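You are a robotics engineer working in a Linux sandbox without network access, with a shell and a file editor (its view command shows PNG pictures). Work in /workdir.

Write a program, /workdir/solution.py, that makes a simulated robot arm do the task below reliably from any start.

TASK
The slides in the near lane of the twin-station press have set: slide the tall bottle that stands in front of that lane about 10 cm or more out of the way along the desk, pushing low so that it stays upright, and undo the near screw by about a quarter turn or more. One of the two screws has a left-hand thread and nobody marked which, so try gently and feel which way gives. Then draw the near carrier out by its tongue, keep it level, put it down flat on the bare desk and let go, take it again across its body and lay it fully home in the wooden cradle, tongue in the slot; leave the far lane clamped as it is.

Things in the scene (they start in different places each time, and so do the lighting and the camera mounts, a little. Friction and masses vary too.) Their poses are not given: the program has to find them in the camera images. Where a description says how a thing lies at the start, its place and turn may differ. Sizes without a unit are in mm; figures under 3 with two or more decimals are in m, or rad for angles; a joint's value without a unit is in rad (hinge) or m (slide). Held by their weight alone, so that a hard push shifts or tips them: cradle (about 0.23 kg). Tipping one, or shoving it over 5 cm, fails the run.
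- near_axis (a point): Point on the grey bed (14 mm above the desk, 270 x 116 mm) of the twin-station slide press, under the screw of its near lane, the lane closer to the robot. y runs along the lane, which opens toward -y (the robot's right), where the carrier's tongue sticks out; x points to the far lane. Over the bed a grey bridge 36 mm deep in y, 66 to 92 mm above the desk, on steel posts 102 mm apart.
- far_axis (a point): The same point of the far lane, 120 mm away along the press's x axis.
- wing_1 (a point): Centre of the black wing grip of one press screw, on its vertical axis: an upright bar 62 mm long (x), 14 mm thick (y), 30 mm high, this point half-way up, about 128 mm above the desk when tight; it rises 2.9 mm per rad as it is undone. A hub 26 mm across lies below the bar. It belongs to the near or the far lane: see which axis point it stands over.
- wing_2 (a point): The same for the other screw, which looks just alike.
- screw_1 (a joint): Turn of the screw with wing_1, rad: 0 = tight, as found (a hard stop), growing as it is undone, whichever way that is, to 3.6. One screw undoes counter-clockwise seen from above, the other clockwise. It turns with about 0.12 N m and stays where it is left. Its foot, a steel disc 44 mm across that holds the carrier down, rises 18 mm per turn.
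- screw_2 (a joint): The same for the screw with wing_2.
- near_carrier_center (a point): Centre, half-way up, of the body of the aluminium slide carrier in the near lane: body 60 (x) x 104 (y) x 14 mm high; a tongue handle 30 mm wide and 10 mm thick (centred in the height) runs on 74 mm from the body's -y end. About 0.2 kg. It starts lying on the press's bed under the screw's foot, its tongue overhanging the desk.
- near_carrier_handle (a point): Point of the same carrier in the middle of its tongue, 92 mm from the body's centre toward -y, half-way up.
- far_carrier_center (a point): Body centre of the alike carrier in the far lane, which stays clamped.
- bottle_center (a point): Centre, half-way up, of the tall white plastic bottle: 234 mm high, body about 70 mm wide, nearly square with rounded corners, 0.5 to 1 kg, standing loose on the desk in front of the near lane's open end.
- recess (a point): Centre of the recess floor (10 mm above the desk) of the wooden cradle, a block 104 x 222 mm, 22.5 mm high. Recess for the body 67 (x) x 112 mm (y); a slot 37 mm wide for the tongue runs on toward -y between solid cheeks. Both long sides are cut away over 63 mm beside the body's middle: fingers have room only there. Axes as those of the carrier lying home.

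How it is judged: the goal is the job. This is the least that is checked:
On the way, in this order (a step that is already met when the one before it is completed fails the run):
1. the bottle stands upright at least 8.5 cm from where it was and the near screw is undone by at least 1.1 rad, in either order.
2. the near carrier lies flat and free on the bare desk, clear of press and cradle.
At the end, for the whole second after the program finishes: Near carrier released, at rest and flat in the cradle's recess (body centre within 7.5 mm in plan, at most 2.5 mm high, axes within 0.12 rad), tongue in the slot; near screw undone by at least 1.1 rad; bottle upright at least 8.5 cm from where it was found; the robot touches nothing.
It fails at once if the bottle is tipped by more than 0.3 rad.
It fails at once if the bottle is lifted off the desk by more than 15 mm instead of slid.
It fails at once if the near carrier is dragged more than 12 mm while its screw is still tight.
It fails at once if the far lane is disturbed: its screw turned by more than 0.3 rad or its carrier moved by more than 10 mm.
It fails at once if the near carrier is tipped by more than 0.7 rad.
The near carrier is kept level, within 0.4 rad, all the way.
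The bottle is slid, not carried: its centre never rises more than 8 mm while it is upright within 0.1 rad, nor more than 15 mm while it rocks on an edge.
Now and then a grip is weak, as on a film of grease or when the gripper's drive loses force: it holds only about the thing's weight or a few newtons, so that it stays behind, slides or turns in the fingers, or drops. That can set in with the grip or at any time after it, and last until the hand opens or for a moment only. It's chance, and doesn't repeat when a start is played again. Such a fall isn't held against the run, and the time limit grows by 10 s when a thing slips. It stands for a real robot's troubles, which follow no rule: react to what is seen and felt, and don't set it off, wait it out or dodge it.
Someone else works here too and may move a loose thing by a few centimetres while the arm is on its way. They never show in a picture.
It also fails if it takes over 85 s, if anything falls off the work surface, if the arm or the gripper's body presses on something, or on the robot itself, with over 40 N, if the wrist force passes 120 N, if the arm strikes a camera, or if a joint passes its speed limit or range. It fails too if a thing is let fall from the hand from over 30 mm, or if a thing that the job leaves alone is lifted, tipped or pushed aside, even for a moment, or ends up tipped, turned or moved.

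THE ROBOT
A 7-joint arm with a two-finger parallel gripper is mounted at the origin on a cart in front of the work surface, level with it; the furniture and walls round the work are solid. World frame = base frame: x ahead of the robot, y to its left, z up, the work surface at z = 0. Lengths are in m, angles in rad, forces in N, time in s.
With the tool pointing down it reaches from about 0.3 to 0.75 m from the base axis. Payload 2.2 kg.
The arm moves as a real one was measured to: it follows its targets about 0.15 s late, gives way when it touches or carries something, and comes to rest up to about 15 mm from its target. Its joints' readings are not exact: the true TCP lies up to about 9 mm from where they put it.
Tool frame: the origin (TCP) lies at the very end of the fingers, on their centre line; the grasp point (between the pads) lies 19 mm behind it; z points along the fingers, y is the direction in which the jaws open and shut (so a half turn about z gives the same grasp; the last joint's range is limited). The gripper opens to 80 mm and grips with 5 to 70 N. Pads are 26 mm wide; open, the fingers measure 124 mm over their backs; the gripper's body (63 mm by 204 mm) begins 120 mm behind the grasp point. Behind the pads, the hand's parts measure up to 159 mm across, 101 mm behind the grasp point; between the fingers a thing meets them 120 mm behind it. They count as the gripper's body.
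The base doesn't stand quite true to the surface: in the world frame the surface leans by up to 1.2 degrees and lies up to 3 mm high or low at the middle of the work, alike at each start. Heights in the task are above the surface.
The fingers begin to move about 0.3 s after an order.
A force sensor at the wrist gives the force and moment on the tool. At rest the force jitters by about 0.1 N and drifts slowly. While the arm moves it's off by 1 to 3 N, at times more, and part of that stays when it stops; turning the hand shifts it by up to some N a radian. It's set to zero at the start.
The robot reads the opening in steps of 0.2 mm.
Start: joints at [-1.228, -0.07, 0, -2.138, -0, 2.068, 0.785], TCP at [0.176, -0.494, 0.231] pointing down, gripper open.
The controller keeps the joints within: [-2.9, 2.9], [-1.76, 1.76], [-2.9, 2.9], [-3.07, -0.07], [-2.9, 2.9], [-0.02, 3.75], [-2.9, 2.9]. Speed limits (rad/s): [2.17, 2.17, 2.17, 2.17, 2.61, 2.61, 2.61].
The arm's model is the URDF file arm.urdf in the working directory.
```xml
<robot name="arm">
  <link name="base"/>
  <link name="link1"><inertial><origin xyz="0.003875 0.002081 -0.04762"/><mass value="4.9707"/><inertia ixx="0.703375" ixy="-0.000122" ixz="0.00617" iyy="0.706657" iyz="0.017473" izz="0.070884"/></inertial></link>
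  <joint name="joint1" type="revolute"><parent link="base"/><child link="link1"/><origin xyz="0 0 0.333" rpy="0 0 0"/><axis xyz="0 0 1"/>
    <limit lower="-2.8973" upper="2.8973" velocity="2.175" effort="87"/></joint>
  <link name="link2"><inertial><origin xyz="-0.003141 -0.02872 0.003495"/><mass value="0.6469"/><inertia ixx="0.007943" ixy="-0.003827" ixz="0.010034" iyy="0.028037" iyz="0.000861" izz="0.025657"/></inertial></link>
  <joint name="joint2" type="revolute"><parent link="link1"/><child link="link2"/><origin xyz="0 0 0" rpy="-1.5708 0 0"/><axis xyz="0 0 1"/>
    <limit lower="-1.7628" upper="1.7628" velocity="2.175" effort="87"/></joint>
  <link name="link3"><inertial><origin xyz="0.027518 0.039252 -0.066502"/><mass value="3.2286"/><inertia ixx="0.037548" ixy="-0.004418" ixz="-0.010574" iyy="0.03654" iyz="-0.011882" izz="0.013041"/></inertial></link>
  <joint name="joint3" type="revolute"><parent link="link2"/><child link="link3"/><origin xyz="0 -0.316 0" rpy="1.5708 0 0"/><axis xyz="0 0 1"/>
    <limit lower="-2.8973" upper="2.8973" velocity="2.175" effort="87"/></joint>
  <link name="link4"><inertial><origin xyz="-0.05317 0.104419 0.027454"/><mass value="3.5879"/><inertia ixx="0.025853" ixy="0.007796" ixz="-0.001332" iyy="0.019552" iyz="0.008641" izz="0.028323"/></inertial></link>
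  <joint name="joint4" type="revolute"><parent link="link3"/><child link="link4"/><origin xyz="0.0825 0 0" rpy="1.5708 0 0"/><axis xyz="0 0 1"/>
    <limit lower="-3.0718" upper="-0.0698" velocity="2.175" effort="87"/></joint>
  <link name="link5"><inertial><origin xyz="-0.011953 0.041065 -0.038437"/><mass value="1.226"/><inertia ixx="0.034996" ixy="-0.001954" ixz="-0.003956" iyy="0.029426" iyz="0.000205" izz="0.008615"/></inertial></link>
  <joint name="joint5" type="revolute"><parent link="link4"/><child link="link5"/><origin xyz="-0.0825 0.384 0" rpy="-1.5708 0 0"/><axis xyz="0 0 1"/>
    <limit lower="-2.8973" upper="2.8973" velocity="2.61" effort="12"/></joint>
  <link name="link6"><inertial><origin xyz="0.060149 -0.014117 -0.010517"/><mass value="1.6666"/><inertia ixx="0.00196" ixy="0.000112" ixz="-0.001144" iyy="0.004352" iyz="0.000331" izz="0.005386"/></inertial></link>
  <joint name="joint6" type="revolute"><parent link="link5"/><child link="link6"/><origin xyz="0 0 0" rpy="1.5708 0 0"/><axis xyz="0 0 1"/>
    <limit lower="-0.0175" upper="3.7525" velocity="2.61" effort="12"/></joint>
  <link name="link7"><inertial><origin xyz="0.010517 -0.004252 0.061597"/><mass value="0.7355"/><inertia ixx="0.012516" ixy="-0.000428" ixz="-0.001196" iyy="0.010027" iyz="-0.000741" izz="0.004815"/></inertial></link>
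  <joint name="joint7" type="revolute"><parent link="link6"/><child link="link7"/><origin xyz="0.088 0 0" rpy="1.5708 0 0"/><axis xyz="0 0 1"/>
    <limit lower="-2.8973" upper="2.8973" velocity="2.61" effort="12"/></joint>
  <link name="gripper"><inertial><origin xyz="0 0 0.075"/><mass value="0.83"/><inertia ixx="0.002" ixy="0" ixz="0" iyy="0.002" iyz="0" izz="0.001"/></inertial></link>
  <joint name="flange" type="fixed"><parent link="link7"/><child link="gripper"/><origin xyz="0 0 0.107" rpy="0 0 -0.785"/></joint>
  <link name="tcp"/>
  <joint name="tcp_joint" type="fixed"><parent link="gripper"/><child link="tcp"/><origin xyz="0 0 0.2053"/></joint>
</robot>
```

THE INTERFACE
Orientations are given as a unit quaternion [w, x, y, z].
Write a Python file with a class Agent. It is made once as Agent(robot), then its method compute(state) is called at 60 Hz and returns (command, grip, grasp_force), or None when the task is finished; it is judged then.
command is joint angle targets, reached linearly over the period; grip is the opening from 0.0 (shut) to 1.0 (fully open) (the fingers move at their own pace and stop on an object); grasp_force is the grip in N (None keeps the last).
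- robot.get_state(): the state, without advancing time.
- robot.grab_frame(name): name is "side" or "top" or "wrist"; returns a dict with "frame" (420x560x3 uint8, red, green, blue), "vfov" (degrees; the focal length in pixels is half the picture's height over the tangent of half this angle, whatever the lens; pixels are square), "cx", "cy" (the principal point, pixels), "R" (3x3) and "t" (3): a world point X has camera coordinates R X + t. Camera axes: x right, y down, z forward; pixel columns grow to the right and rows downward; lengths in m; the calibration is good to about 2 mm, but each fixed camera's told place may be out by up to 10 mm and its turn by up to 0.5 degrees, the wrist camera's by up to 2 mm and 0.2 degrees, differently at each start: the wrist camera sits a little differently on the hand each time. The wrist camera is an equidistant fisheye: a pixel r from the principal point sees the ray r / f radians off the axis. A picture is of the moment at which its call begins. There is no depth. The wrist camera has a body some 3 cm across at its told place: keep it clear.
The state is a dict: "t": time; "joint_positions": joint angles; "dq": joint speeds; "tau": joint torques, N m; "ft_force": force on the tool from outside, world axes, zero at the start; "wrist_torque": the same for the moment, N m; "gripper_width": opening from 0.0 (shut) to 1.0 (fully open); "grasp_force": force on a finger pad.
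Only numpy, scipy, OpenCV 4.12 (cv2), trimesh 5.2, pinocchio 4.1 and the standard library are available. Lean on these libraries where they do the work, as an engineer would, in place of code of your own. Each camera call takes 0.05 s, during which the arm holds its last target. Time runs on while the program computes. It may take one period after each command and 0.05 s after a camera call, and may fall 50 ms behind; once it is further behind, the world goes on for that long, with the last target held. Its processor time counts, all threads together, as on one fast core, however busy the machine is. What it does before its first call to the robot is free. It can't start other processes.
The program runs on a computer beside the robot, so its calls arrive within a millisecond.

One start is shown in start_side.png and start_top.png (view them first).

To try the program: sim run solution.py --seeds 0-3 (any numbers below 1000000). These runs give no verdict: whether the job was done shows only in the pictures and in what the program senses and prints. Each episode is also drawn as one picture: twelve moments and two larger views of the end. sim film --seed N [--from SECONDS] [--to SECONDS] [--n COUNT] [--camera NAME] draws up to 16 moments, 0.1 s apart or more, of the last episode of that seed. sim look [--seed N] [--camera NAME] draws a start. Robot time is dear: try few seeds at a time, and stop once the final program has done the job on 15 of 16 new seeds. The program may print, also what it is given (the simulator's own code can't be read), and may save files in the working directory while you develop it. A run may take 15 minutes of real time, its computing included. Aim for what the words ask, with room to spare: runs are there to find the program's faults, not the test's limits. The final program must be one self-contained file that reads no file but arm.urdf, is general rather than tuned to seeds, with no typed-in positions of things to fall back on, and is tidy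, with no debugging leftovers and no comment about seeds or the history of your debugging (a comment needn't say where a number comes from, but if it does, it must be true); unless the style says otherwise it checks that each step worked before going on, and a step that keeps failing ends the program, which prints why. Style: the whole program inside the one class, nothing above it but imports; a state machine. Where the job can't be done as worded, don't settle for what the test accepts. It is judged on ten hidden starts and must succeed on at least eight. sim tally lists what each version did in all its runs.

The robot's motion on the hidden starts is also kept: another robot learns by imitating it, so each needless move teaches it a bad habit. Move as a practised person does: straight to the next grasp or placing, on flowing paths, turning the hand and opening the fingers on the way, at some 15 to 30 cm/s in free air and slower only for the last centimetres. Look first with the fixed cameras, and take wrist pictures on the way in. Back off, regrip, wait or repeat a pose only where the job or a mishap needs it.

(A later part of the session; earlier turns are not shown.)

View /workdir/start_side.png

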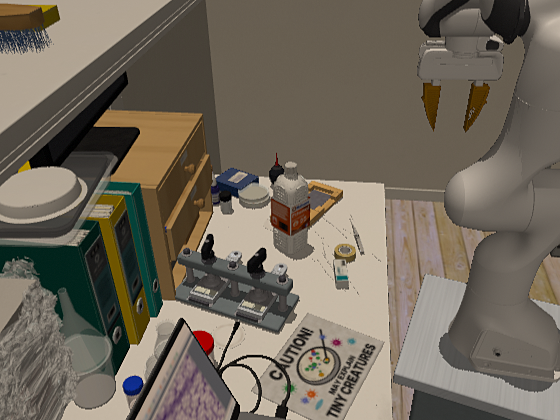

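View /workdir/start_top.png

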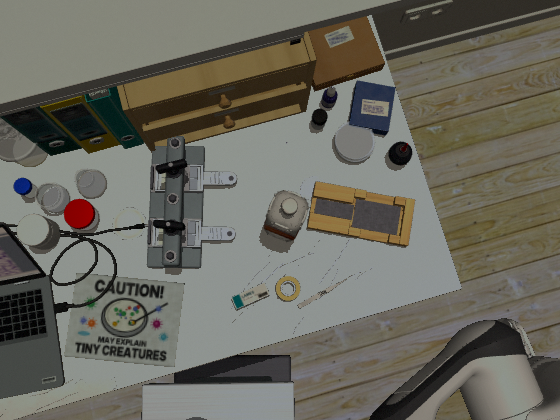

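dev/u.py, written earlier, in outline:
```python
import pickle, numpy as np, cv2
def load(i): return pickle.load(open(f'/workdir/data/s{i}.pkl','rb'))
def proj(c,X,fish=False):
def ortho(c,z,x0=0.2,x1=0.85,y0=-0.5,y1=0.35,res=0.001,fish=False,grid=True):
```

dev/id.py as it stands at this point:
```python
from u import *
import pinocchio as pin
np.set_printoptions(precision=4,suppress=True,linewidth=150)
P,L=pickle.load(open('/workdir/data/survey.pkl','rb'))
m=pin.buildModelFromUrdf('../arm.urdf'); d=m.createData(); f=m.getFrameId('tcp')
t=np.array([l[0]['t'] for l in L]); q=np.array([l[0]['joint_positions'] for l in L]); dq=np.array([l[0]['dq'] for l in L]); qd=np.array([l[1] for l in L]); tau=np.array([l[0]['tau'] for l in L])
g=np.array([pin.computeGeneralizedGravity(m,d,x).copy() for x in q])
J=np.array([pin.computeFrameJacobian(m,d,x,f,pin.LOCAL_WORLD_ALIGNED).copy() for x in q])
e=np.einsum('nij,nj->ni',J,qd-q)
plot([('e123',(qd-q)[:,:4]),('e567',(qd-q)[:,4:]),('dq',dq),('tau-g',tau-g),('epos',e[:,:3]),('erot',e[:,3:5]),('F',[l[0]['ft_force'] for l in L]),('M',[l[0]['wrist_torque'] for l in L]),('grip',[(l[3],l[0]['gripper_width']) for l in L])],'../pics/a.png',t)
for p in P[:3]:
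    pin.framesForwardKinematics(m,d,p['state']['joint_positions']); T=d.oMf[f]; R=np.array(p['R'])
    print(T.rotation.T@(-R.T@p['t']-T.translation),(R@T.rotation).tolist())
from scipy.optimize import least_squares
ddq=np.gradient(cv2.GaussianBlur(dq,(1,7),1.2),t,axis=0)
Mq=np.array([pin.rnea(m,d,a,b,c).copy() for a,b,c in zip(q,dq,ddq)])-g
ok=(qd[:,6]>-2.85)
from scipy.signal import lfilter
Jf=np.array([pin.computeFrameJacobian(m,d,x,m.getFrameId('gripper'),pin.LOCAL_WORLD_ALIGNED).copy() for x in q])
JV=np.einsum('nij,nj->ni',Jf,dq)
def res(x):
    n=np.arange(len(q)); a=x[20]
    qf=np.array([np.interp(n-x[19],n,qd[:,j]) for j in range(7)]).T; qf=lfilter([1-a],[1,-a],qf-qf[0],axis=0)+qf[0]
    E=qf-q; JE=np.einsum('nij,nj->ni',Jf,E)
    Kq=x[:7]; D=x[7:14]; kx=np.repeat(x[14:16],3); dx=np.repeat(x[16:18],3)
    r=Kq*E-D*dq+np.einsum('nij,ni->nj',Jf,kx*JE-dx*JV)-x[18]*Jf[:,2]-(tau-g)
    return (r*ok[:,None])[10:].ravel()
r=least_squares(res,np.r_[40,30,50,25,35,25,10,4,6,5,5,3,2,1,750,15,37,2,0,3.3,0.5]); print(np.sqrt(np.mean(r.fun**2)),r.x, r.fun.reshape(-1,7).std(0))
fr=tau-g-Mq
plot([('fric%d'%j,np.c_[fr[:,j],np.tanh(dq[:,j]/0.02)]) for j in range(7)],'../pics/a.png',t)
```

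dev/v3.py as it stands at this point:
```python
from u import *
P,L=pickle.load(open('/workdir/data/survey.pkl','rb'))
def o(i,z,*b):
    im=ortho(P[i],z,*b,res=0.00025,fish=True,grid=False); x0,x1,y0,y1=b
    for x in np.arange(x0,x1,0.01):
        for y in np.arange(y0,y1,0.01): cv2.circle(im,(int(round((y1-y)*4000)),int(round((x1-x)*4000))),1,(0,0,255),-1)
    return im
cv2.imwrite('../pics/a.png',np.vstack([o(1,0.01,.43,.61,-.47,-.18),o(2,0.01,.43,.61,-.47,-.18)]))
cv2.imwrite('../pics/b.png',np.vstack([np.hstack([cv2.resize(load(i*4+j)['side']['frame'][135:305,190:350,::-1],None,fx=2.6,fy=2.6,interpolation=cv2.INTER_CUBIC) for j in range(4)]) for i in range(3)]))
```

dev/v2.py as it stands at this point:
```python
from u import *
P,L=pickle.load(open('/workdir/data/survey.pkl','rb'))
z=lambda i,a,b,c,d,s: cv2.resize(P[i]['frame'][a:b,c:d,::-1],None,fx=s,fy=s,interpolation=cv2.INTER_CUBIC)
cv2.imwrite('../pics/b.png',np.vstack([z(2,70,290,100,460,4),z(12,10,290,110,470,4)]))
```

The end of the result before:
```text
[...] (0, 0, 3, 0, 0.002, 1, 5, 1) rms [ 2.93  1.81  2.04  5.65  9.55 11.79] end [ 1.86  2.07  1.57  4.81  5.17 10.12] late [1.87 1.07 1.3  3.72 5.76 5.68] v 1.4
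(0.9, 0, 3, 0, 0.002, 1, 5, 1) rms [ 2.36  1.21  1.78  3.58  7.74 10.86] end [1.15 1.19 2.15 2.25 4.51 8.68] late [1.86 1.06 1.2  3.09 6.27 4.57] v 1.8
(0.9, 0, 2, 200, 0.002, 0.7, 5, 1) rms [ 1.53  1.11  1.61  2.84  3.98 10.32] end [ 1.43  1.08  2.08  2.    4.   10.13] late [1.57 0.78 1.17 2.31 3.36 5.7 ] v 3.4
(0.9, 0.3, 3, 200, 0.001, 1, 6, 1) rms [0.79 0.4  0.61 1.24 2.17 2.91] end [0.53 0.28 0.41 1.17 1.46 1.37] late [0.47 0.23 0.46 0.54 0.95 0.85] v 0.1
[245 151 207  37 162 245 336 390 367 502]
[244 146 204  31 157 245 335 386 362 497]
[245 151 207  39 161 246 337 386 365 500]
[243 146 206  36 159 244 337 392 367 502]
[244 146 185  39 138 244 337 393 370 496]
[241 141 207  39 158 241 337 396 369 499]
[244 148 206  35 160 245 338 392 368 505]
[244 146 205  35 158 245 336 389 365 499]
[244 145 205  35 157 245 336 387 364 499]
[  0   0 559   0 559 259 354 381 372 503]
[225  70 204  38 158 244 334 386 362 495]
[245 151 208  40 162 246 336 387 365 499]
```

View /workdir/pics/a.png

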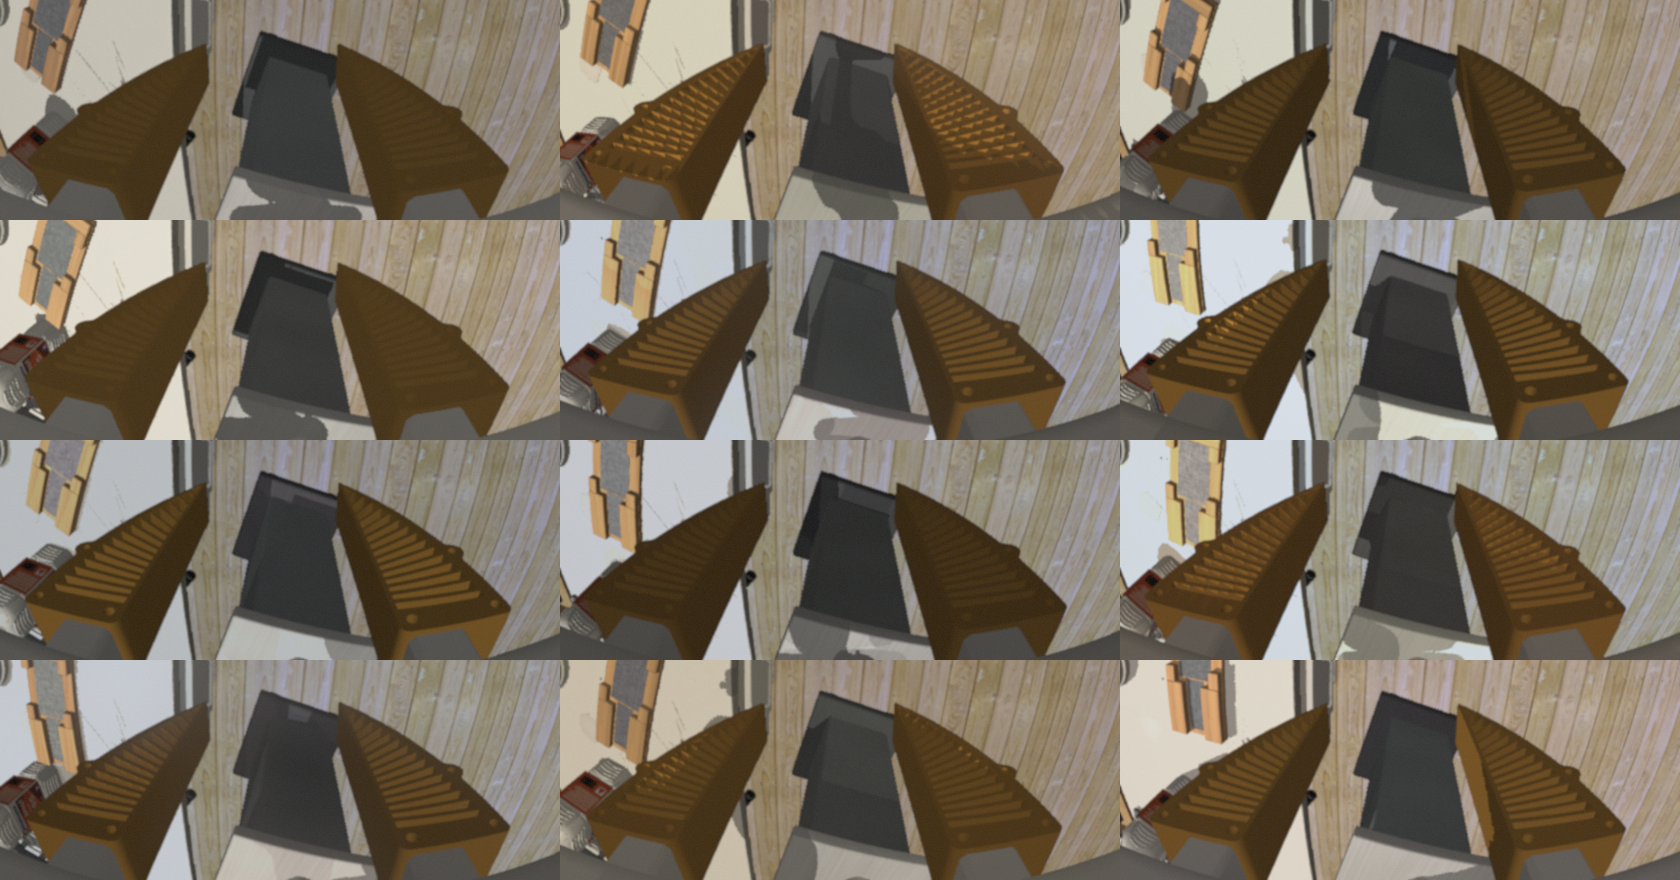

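```bash
cd /workdir/dev; cat > p_vision.py <<'E'
    # ------------------------------------------------------------------ geometry

    @staticmethod
    def rotation(pose):
        c, s = np.cos(pose[5]), np.sin(pose[5])
        return pin.exp3(np.array([pose[3], pose[4], 0.0])) @ [[c, -s, 0], [s, c, 0], [0, 0, 1]]

    @staticmethod
    def wrap(angle, period=2 * np.pi):
        return (angle + period / 2) % period - period / 2

    def to_world(self, pose, points):
        return np.asarray(points) @ self.rotation(pose).T + pose[:3]

    def to_local(self, pose, points):
        return (np.asarray(points) - pose[:3]) @ self.rotation(pose)

    def shifted(self, pose, x=0.0, y=0.0, z=0.0, turn=0.0):
        """The pose moved along and turned about its own axes."""
        return np.r_[self.to_world(pose, [x, y, z]), pose[3:5], pose[5] + turn]

    def se3(self, pose):
        return pin.SE3(self.rotation(pose), pose[:3].copy())

    def from_se3(self, placement, near_yaw):
        normal = placement.rotation[:, 2]
        lean = np.array([-normal[1], normal[0], 0.0])
        lean /= np.sinc(np.arccos(min(normal[2], 1.0)) / np.pi)
        flat = pin.exp3(-lean) @ placement.rotation
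        yaw = near_yaw + self.wrap(np.arctan2(flat[1, 0], flat[0, 0]) - near_yaw)
        return np.r_[placement.translation, lean[:2], yaw]

    @staticmethod
    def corners(box):
        return np.array(list(itertools.product(*box))) / 1000

    def plan_gap(self, points, pose, box):
        """Signed distance in plan from points (..., 2) to a box of the thing at pose."""
        span = np.array(box[:2]) / 1000
        local = (points - pose[:2]) @ self.rotation(pose)[:2, :2]
        out = np.abs(local - span.mean(1)) - np.ptp(span, axis=1) / 2
        return np.linalg.norm(np.maximum(out, 0), axis=-1) + np.minimum(out.max(-1), 0)

    def rim(self, box, xy, yaw):
        """Points in plan round a box, for each of many places xy and turns yaw."""
        local = self.rectangle(box[0], box[1], 0, self.DARK, 10)[:, :2]
        local = np.vstack([local, self.corners(box)[::2, :2]]) @ [1, 1j]
        turned = np.exp(1j * np.atleast_1d(yaw))[:, None] * local
        return np.stack([turned.real, turned.imag], -1) + np.atleast_2d(xy)[:, None]

    # ------------------------------------------------------------------ edge models
    # An edge sample is a row: point (3), level outward normal (3), contrast (3), outline flag.
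    # The contrast weighs log(R, G, B) so that inside minus outside comes to about 1 or more.
    # An outline sample counts only where it lies on the thing's silhouette.

    @staticmethod
    def rectangle(xs, ys, z, contrast, spacing, outline=False):
        ring = np.array([[xs[0], ys[0]], [xs[1], ys[0]], [xs[1], ys[1]], [xs[0], ys[1]]], float)
        rows = []
        for a, b in zip(ring, np.roll(ring, -1, 0)):
            length = np.linalg.norm(b - a)
            along, count = (b - a) / length, max(round(length / spacing), 1)
            for k in range(count):
                x, y = (a + (b - a) * (k + 0.5) / count) / 1000
                rows.append([x, y, z / 1000, along[1], -along[0], 0, *contrast, outline])
        return np.array(rows)

    @staticmethod
    def circle(x, y, z, radius, contrast, count):
        turns = (np.arange(count) + 0.5) * 2 * np.pi / count
        return np.array([[(x + radius * c) / 1000, (y + radius * s) / 1000, z / 1000,
                          c, s, 0, *contrast, 0] for c, s in zip(np.cos(turns), np.sin(turns))])

    def build_models(self):
        def model(edges, solids):
            return SimpleNamespace(edges=np.vstack(edges), solids=np.array(solids) / 1000)

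        def outline(box, contrast, spacing):
            return [self.rectangle(box[0], box[1], z, contrast, spacing, True) for z in box[2]]

        dark, wood, red, green = self.DARK, self.WOOD, self.RED, self.GREEN
        press = outline(self.BED, 2 * dark, 22)
        for x in (-57, 60, 177):
            press += [self.circle(x, 0, 98, 7, dark, 8), self.circle(x, 0, 93, 11.5, -2 * dark, 8)]
        press += [self.circle(x, 0, 144, 5, -dark, 12) for x in (0, 120)]

        wing = outline(self.WING, dark, 5) + [self.circle(0, 0, 144, 5, -dark, 16)]

        side = self.LABEL[0][1]
        label = [self.rectangle(*self.LABEL[:2], z, sign * red, 8)
                 for z, sign in zip(self.LABEL[2], (1, -1))]
        label += [[[sx * side / 1000, sy * side / 1000, z / 1000, sx * 0.707, sy * 0.707, 0, *red, 1]]
                  for sx in (-1, 1) for sy in (-1, 1) for z in np.linspace(*self.LABEL[2], 6)[1:-1]]

        carrier = [self.rectangle((-26, 26), (20, 38), 14, green, 5),
                   self.rectangle((-26, 26), (-38, -20), 14, green, 5),
                   self.circle(0, -113, 12, 4.5, 1.5 * dark, 16)]

        walls = [((-52, 52), (56, 74), (0, 22.5))]
        for sign in (-1, 1):
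            walls += [(sorted((sign * inner, sign * 52)), ys, (0, 22.5))
                      for inner, ys in ((18.5, (-148, -56)), (33.5, (-56, -31.5)), (33.5, (31.5, 56)))]
        foot, top = outline(self.CRADLE, wood, 12)
        top[np.abs(top[:, 1]) < 0.0315, 2] = self.RECESS_FLOOR
        felt = [self.rectangle((-32.5, 32.5), (-51, 51), 10.3, -wood, 8),
                self.rectangle((-17, 17), (-139, -54), 10.3, -wood, 11)]

        return SimpleNamespace(
            press=model(press, [self.BED, self.BRIDGE]),
            wing=model(wing, [self.WING, ((-15, 15), (-15, 15), (92, 108))]),
            bottle=model(label, [self.BOTTLE]),
            carrier=model(carrier, [self.BODY, self.TONGUE]),
            cradle=model([foot, top] + felt, walls + [(*self.CRADLE[:2], (0, 10))]))

    # ------------------------------------------------------------------ vision

    def develop(self, shot, fisheye):
        """A camera's answer as a picture in log colour, in which shade is nearly an offset."""
        R, t = np.asarray(shot["R"]), np.asarray(shot["t"])
        smooth = cv2.GaussianBlur(shot["frame"].astype(np.float32), (3, 3), 0.7)
        return SimpleNamespace(
            log=np.log(smooth + 8), R=R, t=t, eye=-R.T @ t, fisheye=fisheye,
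            focal=len(smooth) / 2 / np.tan(np.radians(shot["vfov"]) / 2),
            centre=np.array([shot["cx"], shot["cy"]]))

    @staticmethod
    def project(picture, points):
        p = points @ picture.R.T + picture.t
        if picture.fisheye:
            off_axis = np.hypot(p[..., 0], p[..., 1]) + 1e-12
            scale = np.arctan2(off_axis, p[..., 2]) / off_axis
        else:
            scale = 1 / p[..., 2]
        return picture.centre + picture.focal * scale[..., None] * p[..., :2]

    @staticmethod
    def sample(picture, pixels):
        return cv2.remap(picture.log, pixels.astype(np.float32), None, cv2.INTER_LINEAR,
                         borderValue=(np.nan,) * 3)

    def hide(self, picture, points):
        """Blank the part of the picture that the convex hull of the points covers."""
        points = ((points[:, None] + points) / 2).reshape(-1, 3)
        hull = cv2.convexHull(self.project(picture, points).round().astype(np.int32))
        cv2.fillConvexPoly(picture.log, hull, (np.nan,) * 3)

    def hide_box(self, picture, pose, *boxes):
        for box in boxes:
            self.hide(picture, self.to_world(pose, self.corners(np.add(box, (-1.5, 1.5)))))

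    def hide_fingers(self, picture, hand, width):
        for side in (-1, 1):
            self.hide(picture, self.to_world(hand, [
                [x, side * (width / 2 + y), z] for x in (-0.016, 0.016)
                for z, back in ((-0.001, 0.004), (0.075, 0.032), (0.15, 0.05)) for y in (-0.002, back)]))
        picture.log[-12:] = np.nan

    def plan_view(self, picture, centre, z, half, step):
        """The picture laid on a level plane: rows along x, columns along y, half cells each way."""
        x, y = (centre[k] + step * np.arange(-half[k], half[k] + 1) for k in (0, 1))
        grid = np.stack(np.broadcast_arrays(x[:, None], y, z), -1)
        return self.sample(picture, self.project(picture, grid))

    def visible(self, model, pose, picture):
        """Which edge samples the thing itself does not hide from the camera."""
        eye = self.to_local(pose, picture.eye)
        outline = model.edges[:, 9] > 0
        start = model.edges[:, :3] + 0.0006 * model.edges[:, 3:6]
        start[~outline, 2] += 0.0003
        cuts = (model.solids - start[:, None, :, None]) / (eye - start + 1e-12)[:, None, :, None]
        enter, leave = cuts.min(3).max(2), cuts.max(3).min(2)
        return ~((leave > enter) & (outline[:, None] | (leave > 0))).any(1)

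    def search(self, model, picture, guess, reach, turn, step):
        """The best match on a grid of places and turns round the guess."""
        edges = model.edges
        radius = np.linalg.norm(edges[:, :2], axis=1).max()
        half = np.ceil(np.broadcast_to(reach, 2) / step).astype(int)
        border = int(radius / step) + 5
        heights = np.round(self.to_world(guess, edges[:, :3])[:, 2] / step) * step
        layers, layer_of = np.unique(np.c_[heights, edges[:, 6:9]], axis=0, return_inverse=True)
        views = {z: self.plan_view(picture, guess, z, half + border, step) for z in set(heights)}
        maps = np.array([views[layer[0]] @ layer[1:].astype(np.float32) for layer in layers])
        windows = np.lib.stride_tricks.sliding_window_view(maps, 2 * half + 1, axis=(1, 2))
        count = int(np.ceil(turn * radius / (2 * step)))
        best, best_score = guess, -np.inf
        for angle in np.linspace(-turn, turn, 2 * count + 1):
            pose = self.shifted(guess, turn=angle)
            seen = self.visible(model, pose, picture)
            R = self.rotation(pose)[:2]
            cell, normal = edges[seen, :3] @ R.T / step + border, edges[seen, 3:6] @ R.T
            inner, outer = (np.round(cell + k * normal).astype(int).T for k in (-1, 1))
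            contrast = windows[layer_of[seen], inner[0], inner[1]]
            contrast -= windows[layer_of[seen], outer[0], outer[1]]
            contrast = cv2.patchNaNs(contrast.reshape(len(contrast), -1), 0)
            score = np.clip(contrast, -0.7, 1, out=contrast).sum(0) / np.sqrt(len(contrast))
            if score.max() > best_score:
                pose[:2] += step * (np.unravel_index(score.argmax(), 2 * half + 1) - half)
                best, best_score = pose, score.max()
        return best

    def refine(self, model, picture, pose, freedom):
        """Fit the model's edges to the picture's. Returns the pose and the share that agree."""
        start, pose = pose, pose.copy()
        for span in (6, 4, 2, 2):
            edges = model.edges[self.visible(model, pose, picture)]
            points = self.to_world(pose, edges[:, :3])
            pixels = self.project(picture, points)
            outward = edges[:, 3:6] @ self.rotation(pose).T
            upright = (edges[:, 9] > 0) & (np.abs(edges[:, 3:5]).min(1) > 0.5)
            tangent = np.where(upright[:, None], [0, 0, 1.0], np.cross([0, 0, 1.0], outward))
            along, out = (self.project(picture, points + 1e-4 * v) - pixels for v in (tangent, outward))
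            normal = along[:, ::-1] * [1, -1] / np.linalg.norm(along, axis=1)[:, None]
            normal *= np.sign((normal * out).sum(1))[:, None]

            offsets = np.arange(-span - 1.5, span + 1.6, 0.5)
            colours = self.sample(picture, pixels[:, None] + offsets[:, None] * normal[:, None])
            profile = np.einsum("nkc,nc->nk", colours, edges[:, 6:9])
            drop, offsets = profile[:, :-4] - profile[:, 4:], offsets[2:-2]
            in_view = np.isfinite(drop[:, len(offsets) // 2])
            peaks = (drop[:, 1:-1] >= drop[:, :-2]) & (drop[:, 1:-1] > drop[:, 2:])
            drop = np.nan_to_num(drop)
            merit = peaks * np.minimum(drop[:, 1:-1], 0.8) / (1 + (offsets[1:-1] / span) ** 2)
            k = merit.argmax(1) + 1
            a, b, c = (drop[np.arange(len(k)), k + i] for i in (-1, 0, 1))
            found = in_view & (merit.max(1) > 0) & (b > 0.25)
            miss = offsets[k] + 0.25 * np.clip((c - a) / np.maximum(2 * b - a - c, 1e-6), -1, 1)

            jacobian = np.stack([
                ((self.project(picture, self.to_world(pose + d, edges[:, :3])) - pixels) * normal).sum(1)
                for d in 1e-5 * np.eye(6)], 1) / 1e-5
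            prior, change = 1 / np.square(freedom), np.zeros(6)
            for scale in (span, span / 2, span / 4):
                weight = found / (1 + ((miss - jacobian @ change) / scale) ** 2)
                change = np.linalg.solve(jacobian.T * weight @ jacobian + np.diag(prior),
                                         jacobian.T * weight @ miss + prior * (start - pose))
            pose += change
        agree = found & (np.abs(miss - jacobian @ change) < 1.2)
        return pose, agree.sum() / max(in_view.sum(), 0.4 * len(edges), 12)

    def locate(self, model, picture, guess, reach, turn, step=0.003, freedom=None):
        """The thing's pose near the guess, or None if the picture does not show it there."""
        if freedom is None:
            freedom = self.STANDING if picture.fisheye else self.IN_PLAN
        if np.any(reach):
            guess = self.search(model, picture, guess, reach, turn, step)
        pose, share = self.refine(model, picture, guess, freedom)
        return pose if share > 0.5 else None
E
cat > p_head.py <<'E'
import itertools
from collections import Counter, deque
from types import SimpleNamespace

import cv2
import numpy as np
import pinocchio as pin


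class Agent:
    """Clears the bottle away, undoes the near screw and moves the near carrier to the cradle.

    A state machine: each state is a generator that yields once per control period and returns
    the name of the next state.

    A pose is (x, y, z, lean about x, lean about y, yaw). A thing's origin is on its underside;
    the press's is under the near screw. The hand's pose is that of the TCP, with z up along the
    fingers and x toward the wrist camera. Boxes are (x range, y range, z range) in mm; all other
    lengths are in m, except in the edge models.
    """

    BED = ((-75, 195), (-58, 58), (0, 14))
    BRIDGE = ((-70, 190), (-18, 18), (66, 92))
    WING = ((-31, 31), (-7, 7), (116, 140))
    BODY = ((-30, 30), (-52, 52), (0, 14))
    TONGUE = ((-15, 15), (-126, -52), (2, 12))
    FAR_TONGUE = ((105, 135), (-126, -52), (16, 26))
    BOTTLE = ((-35, 35), (-35, 35), (0, 190))
    LABEL = ((-36, 36), (-36, 36), (60, 140))
    CRADLE = ((-52, 52), (-148, 74), (0, 22.5))
    PALM = ((-32, 32), (-102, 102), (139, 205))
    BED_TOP, RECESS_FLOOR, HANDLE = 0.014, 0.010, -0.092

    DARK = np.array([-1.0, -1.0, -1.0]) / 1.8
    WOOD = np.array([1.0, 0.0, -1.0]) / 0.3
    RED = np.array([1.0, -1.4, 0.4]) / 0.3
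    GREEN = np.array([-1.0, 2.0, -1.0]) / 0.12

    # How far a fit may stray from its first guess in each of the six coordinates.
    IN_PLAN = (0.05, 0.05, 1e-5, 1e-5, 1e-5, 0.5)
    STANDING = (0.05, 0.05, 0.005, 0.005, 0.005, 0.5)
    LOOSE = (0.05, 0.05, 0.02, 0.08, 0.08, 0.5)

E
cat > tv.py <<'E'
import time,sys
from u import *
np.set_printoptions(precision=4,suppress=True,linewidth=170); cv2.setNumThreads(1)
exec(open('p_head.py').read()+open('p_vision.py').read())
A=Agent(); M=A.build_models()
def draw(im,pic,model,pose,s,col=(0,255,0)):
    e=model.edges[A.visible(model,pose,pic)]
    for u in A.project(pic,A.to_world(pose,e[:,:3])): cv2.circle(im,tuple(int(v) for v in np.round((u+.5)*s-.5)),1,col,-1)
def big(shot,s): return cv2.resize(shot['frame'][...,::-1],None,fx=s,fy=s,interpolation=cv2.INTER_CUBIC)
def loc(name,pic,g,reach,turn,step=0.003,fr=None,quiet=False):
    m=getattr(M,name); t=time.process_time(); p0=A.search(m,pic,np.array(g,float),reach,turn,step) if np.any(reach) else np.array(g,float); t1=time.process_time()
    p,q=A.refine(m,pic,p0,fr or (A.STANDING if pic.fisheye else A.IN_PLAN))
    if not quiet: print('  %-8s'%name,p,'q %.2f  %d+%d ms'%(q,(t1-t)*1e3,(time.process_time()-t1)*1e3))
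    return p
mdl=pin.buildModelFromUrdf('../arm.urdf'); dat=mdl.createData()
def hand(q):
    pin.framesForwardKinematics(mdl,dat,q); T=dat.oMf[mdl.getFrameId('tcp')]; return A.from_se3(pin.SE3(T.rotation*[1,-1,-1],T.translation),1)
def wrist(s):
    p=A.develop(s,True); A.hide_fingers(p,hand(s['state']['joint_positions']),s['state']['gripper_width']*.08); return p
def sheet(ims,n,path):
    ims=list(ims); ims+=[ims[0]*0]*(-len(ims)%n); cv2.imwrite(path,np.vstack([np.hstack(ims[i:i+n]) for i in range(0,len(ims),n)]))
E
cat > t1.py <<'E'
from tv import *
a=[];b=[]
for i in range(12):
    d=load(i); top=A.develop(d['top'],False); side=A.develop(d['side'],False); print(i)
    bo=loc('bottle',side,[.52,0,0,0,0,0],(.22,.4),np.pi/4,.006)
    pr=loc('press',top,[bo[0],bo[1]+.22,0,0,0,0],.12,.4,.004)
    cr=loc('cradle',top,[.5,0,0,0,0,0],(.22,.5),np.pi,.009)
    w=loc('wing',top,pr,.003,np.pi/2,.003)
    im=big(d['top'],2); draw(im,top,M.press,pr,2); draw(im,top,M.cradle,cr,2); draw(im,top,M.bottle,bo,2); draw(im,top,M.wing,w,2,(0,0,255)); a.append(im[250:600,220:920])
    im=big(d['side'],4); draw(im,side,M.bottle,bo,4); u=(A.project(side,bo[:3]+[0,0,.1])*4).astype(int); b.append(im[u[1]-175:u[1]+175,u[0]-175:u[0]+175])
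sheet(a,2,'../pics/a.png'); sheet(b,4,'../pics/b.png')
E
export OMP_NUM_THREADS=1; python t1.py
```

View /workdir/pics/a.png

View /workdir/pics/b.png

```text
0
  bottle   [ 0.4785 -0.0829  0.      0.     -0.     -0.2732] q 0.70  9+2 ms
  press    [ 0.4591  0.1303 -0.      0.      0.     -0.026 ] q 0.90  15+2 ms
  cradle   [ 0.5077 -0.3568 -0.      0.      0.      2.9144] q 0.96  69+4 ms
  wing     [ 0.4594  0.1302 -0.      0.      0.      1.4276] q 0.85  3+2 ms
1
  bottle   [ 0.5089 -0.0815 -0.     -0.      0.      0.4683] q 0.57  7+2 ms
  press    [ 0.4523  0.1483 -0.      0.      0.      0.1077] q 0.82  14+2 ms
  cradle   [ 0.4855 -0.3623 -0.      0.      0.      2.973 ] q 0.94  60+4 ms
  wing     [ 0.4529  0.1474 -0.      0.      0.     -1.4713] q 0.88  3+1 ms
2
  bottle   [ 0.485  -0.0928  0.      0.     -0.     -0.1896] q 0.82  8+2 ms
  press    [ 0.4636  0.1084 -0.      0.     -0.     -0.0632] q 0.79  15+2 ms
  cradle   [ 0.4964 -0.3204 -0.     -0.      0.      2.9466] q 0.94  58+4 ms
  wing     [ 0.4637  0.1078 -0.      0.     -0.      1.028 ] q 0.97  3+1 ms
3
  bottle   [ 0.5102 -0.138   0.      0.     -0.      0.4038] q 0.65  8+2 ms
  press    [ 0.4511  0.0877 -0.      0.      0.      0.0364] q 0.91  15+2 ms
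  cradle   [ 0.4929 -0.3345 -0.     -0.      0.      2.9099] q 1.00  59+4 ms
  wing     [ 0.4513  0.0874 -0.      0.      0.     -1.5641] q 0.94  3+1 ms
4
  bottle   [ 0.4936 -0.0919 -0.      0.      0.     -0.004 ] q 0.74  8+2 ms
  press    [ 0.4609  0.1202 -0.      0.     -0.     -0.073 ] q 0.82  15+2 ms
  cradle   [ 0.4466 -0.356  -0.      0.     -0.      3.0601] q 0.93  59+4 ms
  wing     [ 0.4616  0.1195 -0.      0.     -0.      1.4135] q 0.88  3+1 ms
5
  bottle   [ 0.494 -0.075 -0.    -0.     0.     0.15 ] q 0.80  8+2 ms
  press    [ 0.4648  0.1338 -0.      0.     -0.     -0.0279] q 0.84  16+2 ms
  cradle   [ 0.506  -0.3537 -0.      0.     -0.     -2.9594] q 0.98  61+4 ms
  wing     [ 0.4656  0.1332 -0.      0.     -0.      1.0504] q 0.88  3+2 ms
6
  bottle   [ 0.4901 -0.1243  0.      0.      0.      0.2497] q 0.89  8+2 ms
  press    [ 0.459   0.1017 -0.      0.     -0.     -0.0018] q 0.88  16+2 ms
  cradle   [ 0.4794 -0.37   -0.     -0.      0.      2.9679] q 0.97  60+4 ms
  wing     [ 0.4591  0.1015 -0.      0.     -0.      1.4294] q 0.94  3+1 ms
7
  bottle   [ 0.4852 -0.0718 -0.      0.     -0.     -0.3998] q 0.61  8+2 ms
  press    [ 0.4627  0.1423 -0.      0.     -0.     -0.0296] q 0.82  15+2 ms
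  cradle   [ 0.5025 -0.3239 -0.      0.     -0.     -3.0704] q 0.96  58+4 ms
  wing     [ 0.463   0.1417 -0.      0.     -0.      1.2251] q 0.97  3+2 ms
8
  bottle   [ 0.4999 -0.0994  0.      0.      0.     -0.3246] q 0.75  8+2 ms
  press    [ 0.4563  0.1372 -0.      0.      0.      0.0733] q 0.89  15+2 ms
  cradle   [ 0.4573 -0.3326 -0.      0.     -0.     -3.0835] q 0.99  61+4 ms
  wing     [ 0.4567  0.1371 -0.      0.      0.      1.5548] q 0.85  3+2 ms
9
  bottle   [ 0.521  -0.0801 -0.     -0.     -0.      0.4081] q 0.61  9+2 ms
  press    [ 0.4777  0.0996 -0.      0.      0.      0.0716] q 0.88  15+2 ms
  cradle   [ 0.5207 -0.3091 -0.      0.      0.     -2.9314] q 0.97  58+4 ms
  wing     [ 0.4782  0.099  -0.      0.      0.     -0.9284] q 0.86  3+1 ms
10
  bottle   [ 0.4964 -0.1105 -0.      0.      0.      0.0174] q 0.70  8+2 ms
  press    [ 0.4685  0.1017 -0.      0.     -0.     -0.0528] q 0.83  15+2 ms
  cradle   [ 0.4658 -0.3459 -0.      0.     -0.      3.0581] q 0.96  58+4 ms
  wing     [ 0.4688  0.1009 -0.      0.     -0.      1.2742] q 0.94  3+1 ms
11
  bottle   [ 0.4817 -0.1089  0.      0.      0.     -0.1727] q 0.82  8+2 ms
  press    [ 0.4394  0.1172 -0.      0.      0.     -0.0734] q 0.94  15+2 ms
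  cradle   [ 0.458  -0.4009 -0.      0.     -0.     -2.9543] q 0.95  58+4 ms
  wing     [ 0.4401  0.117  -0.      0.     -0.      1.094 ] q 0.91  3+2 ms
```

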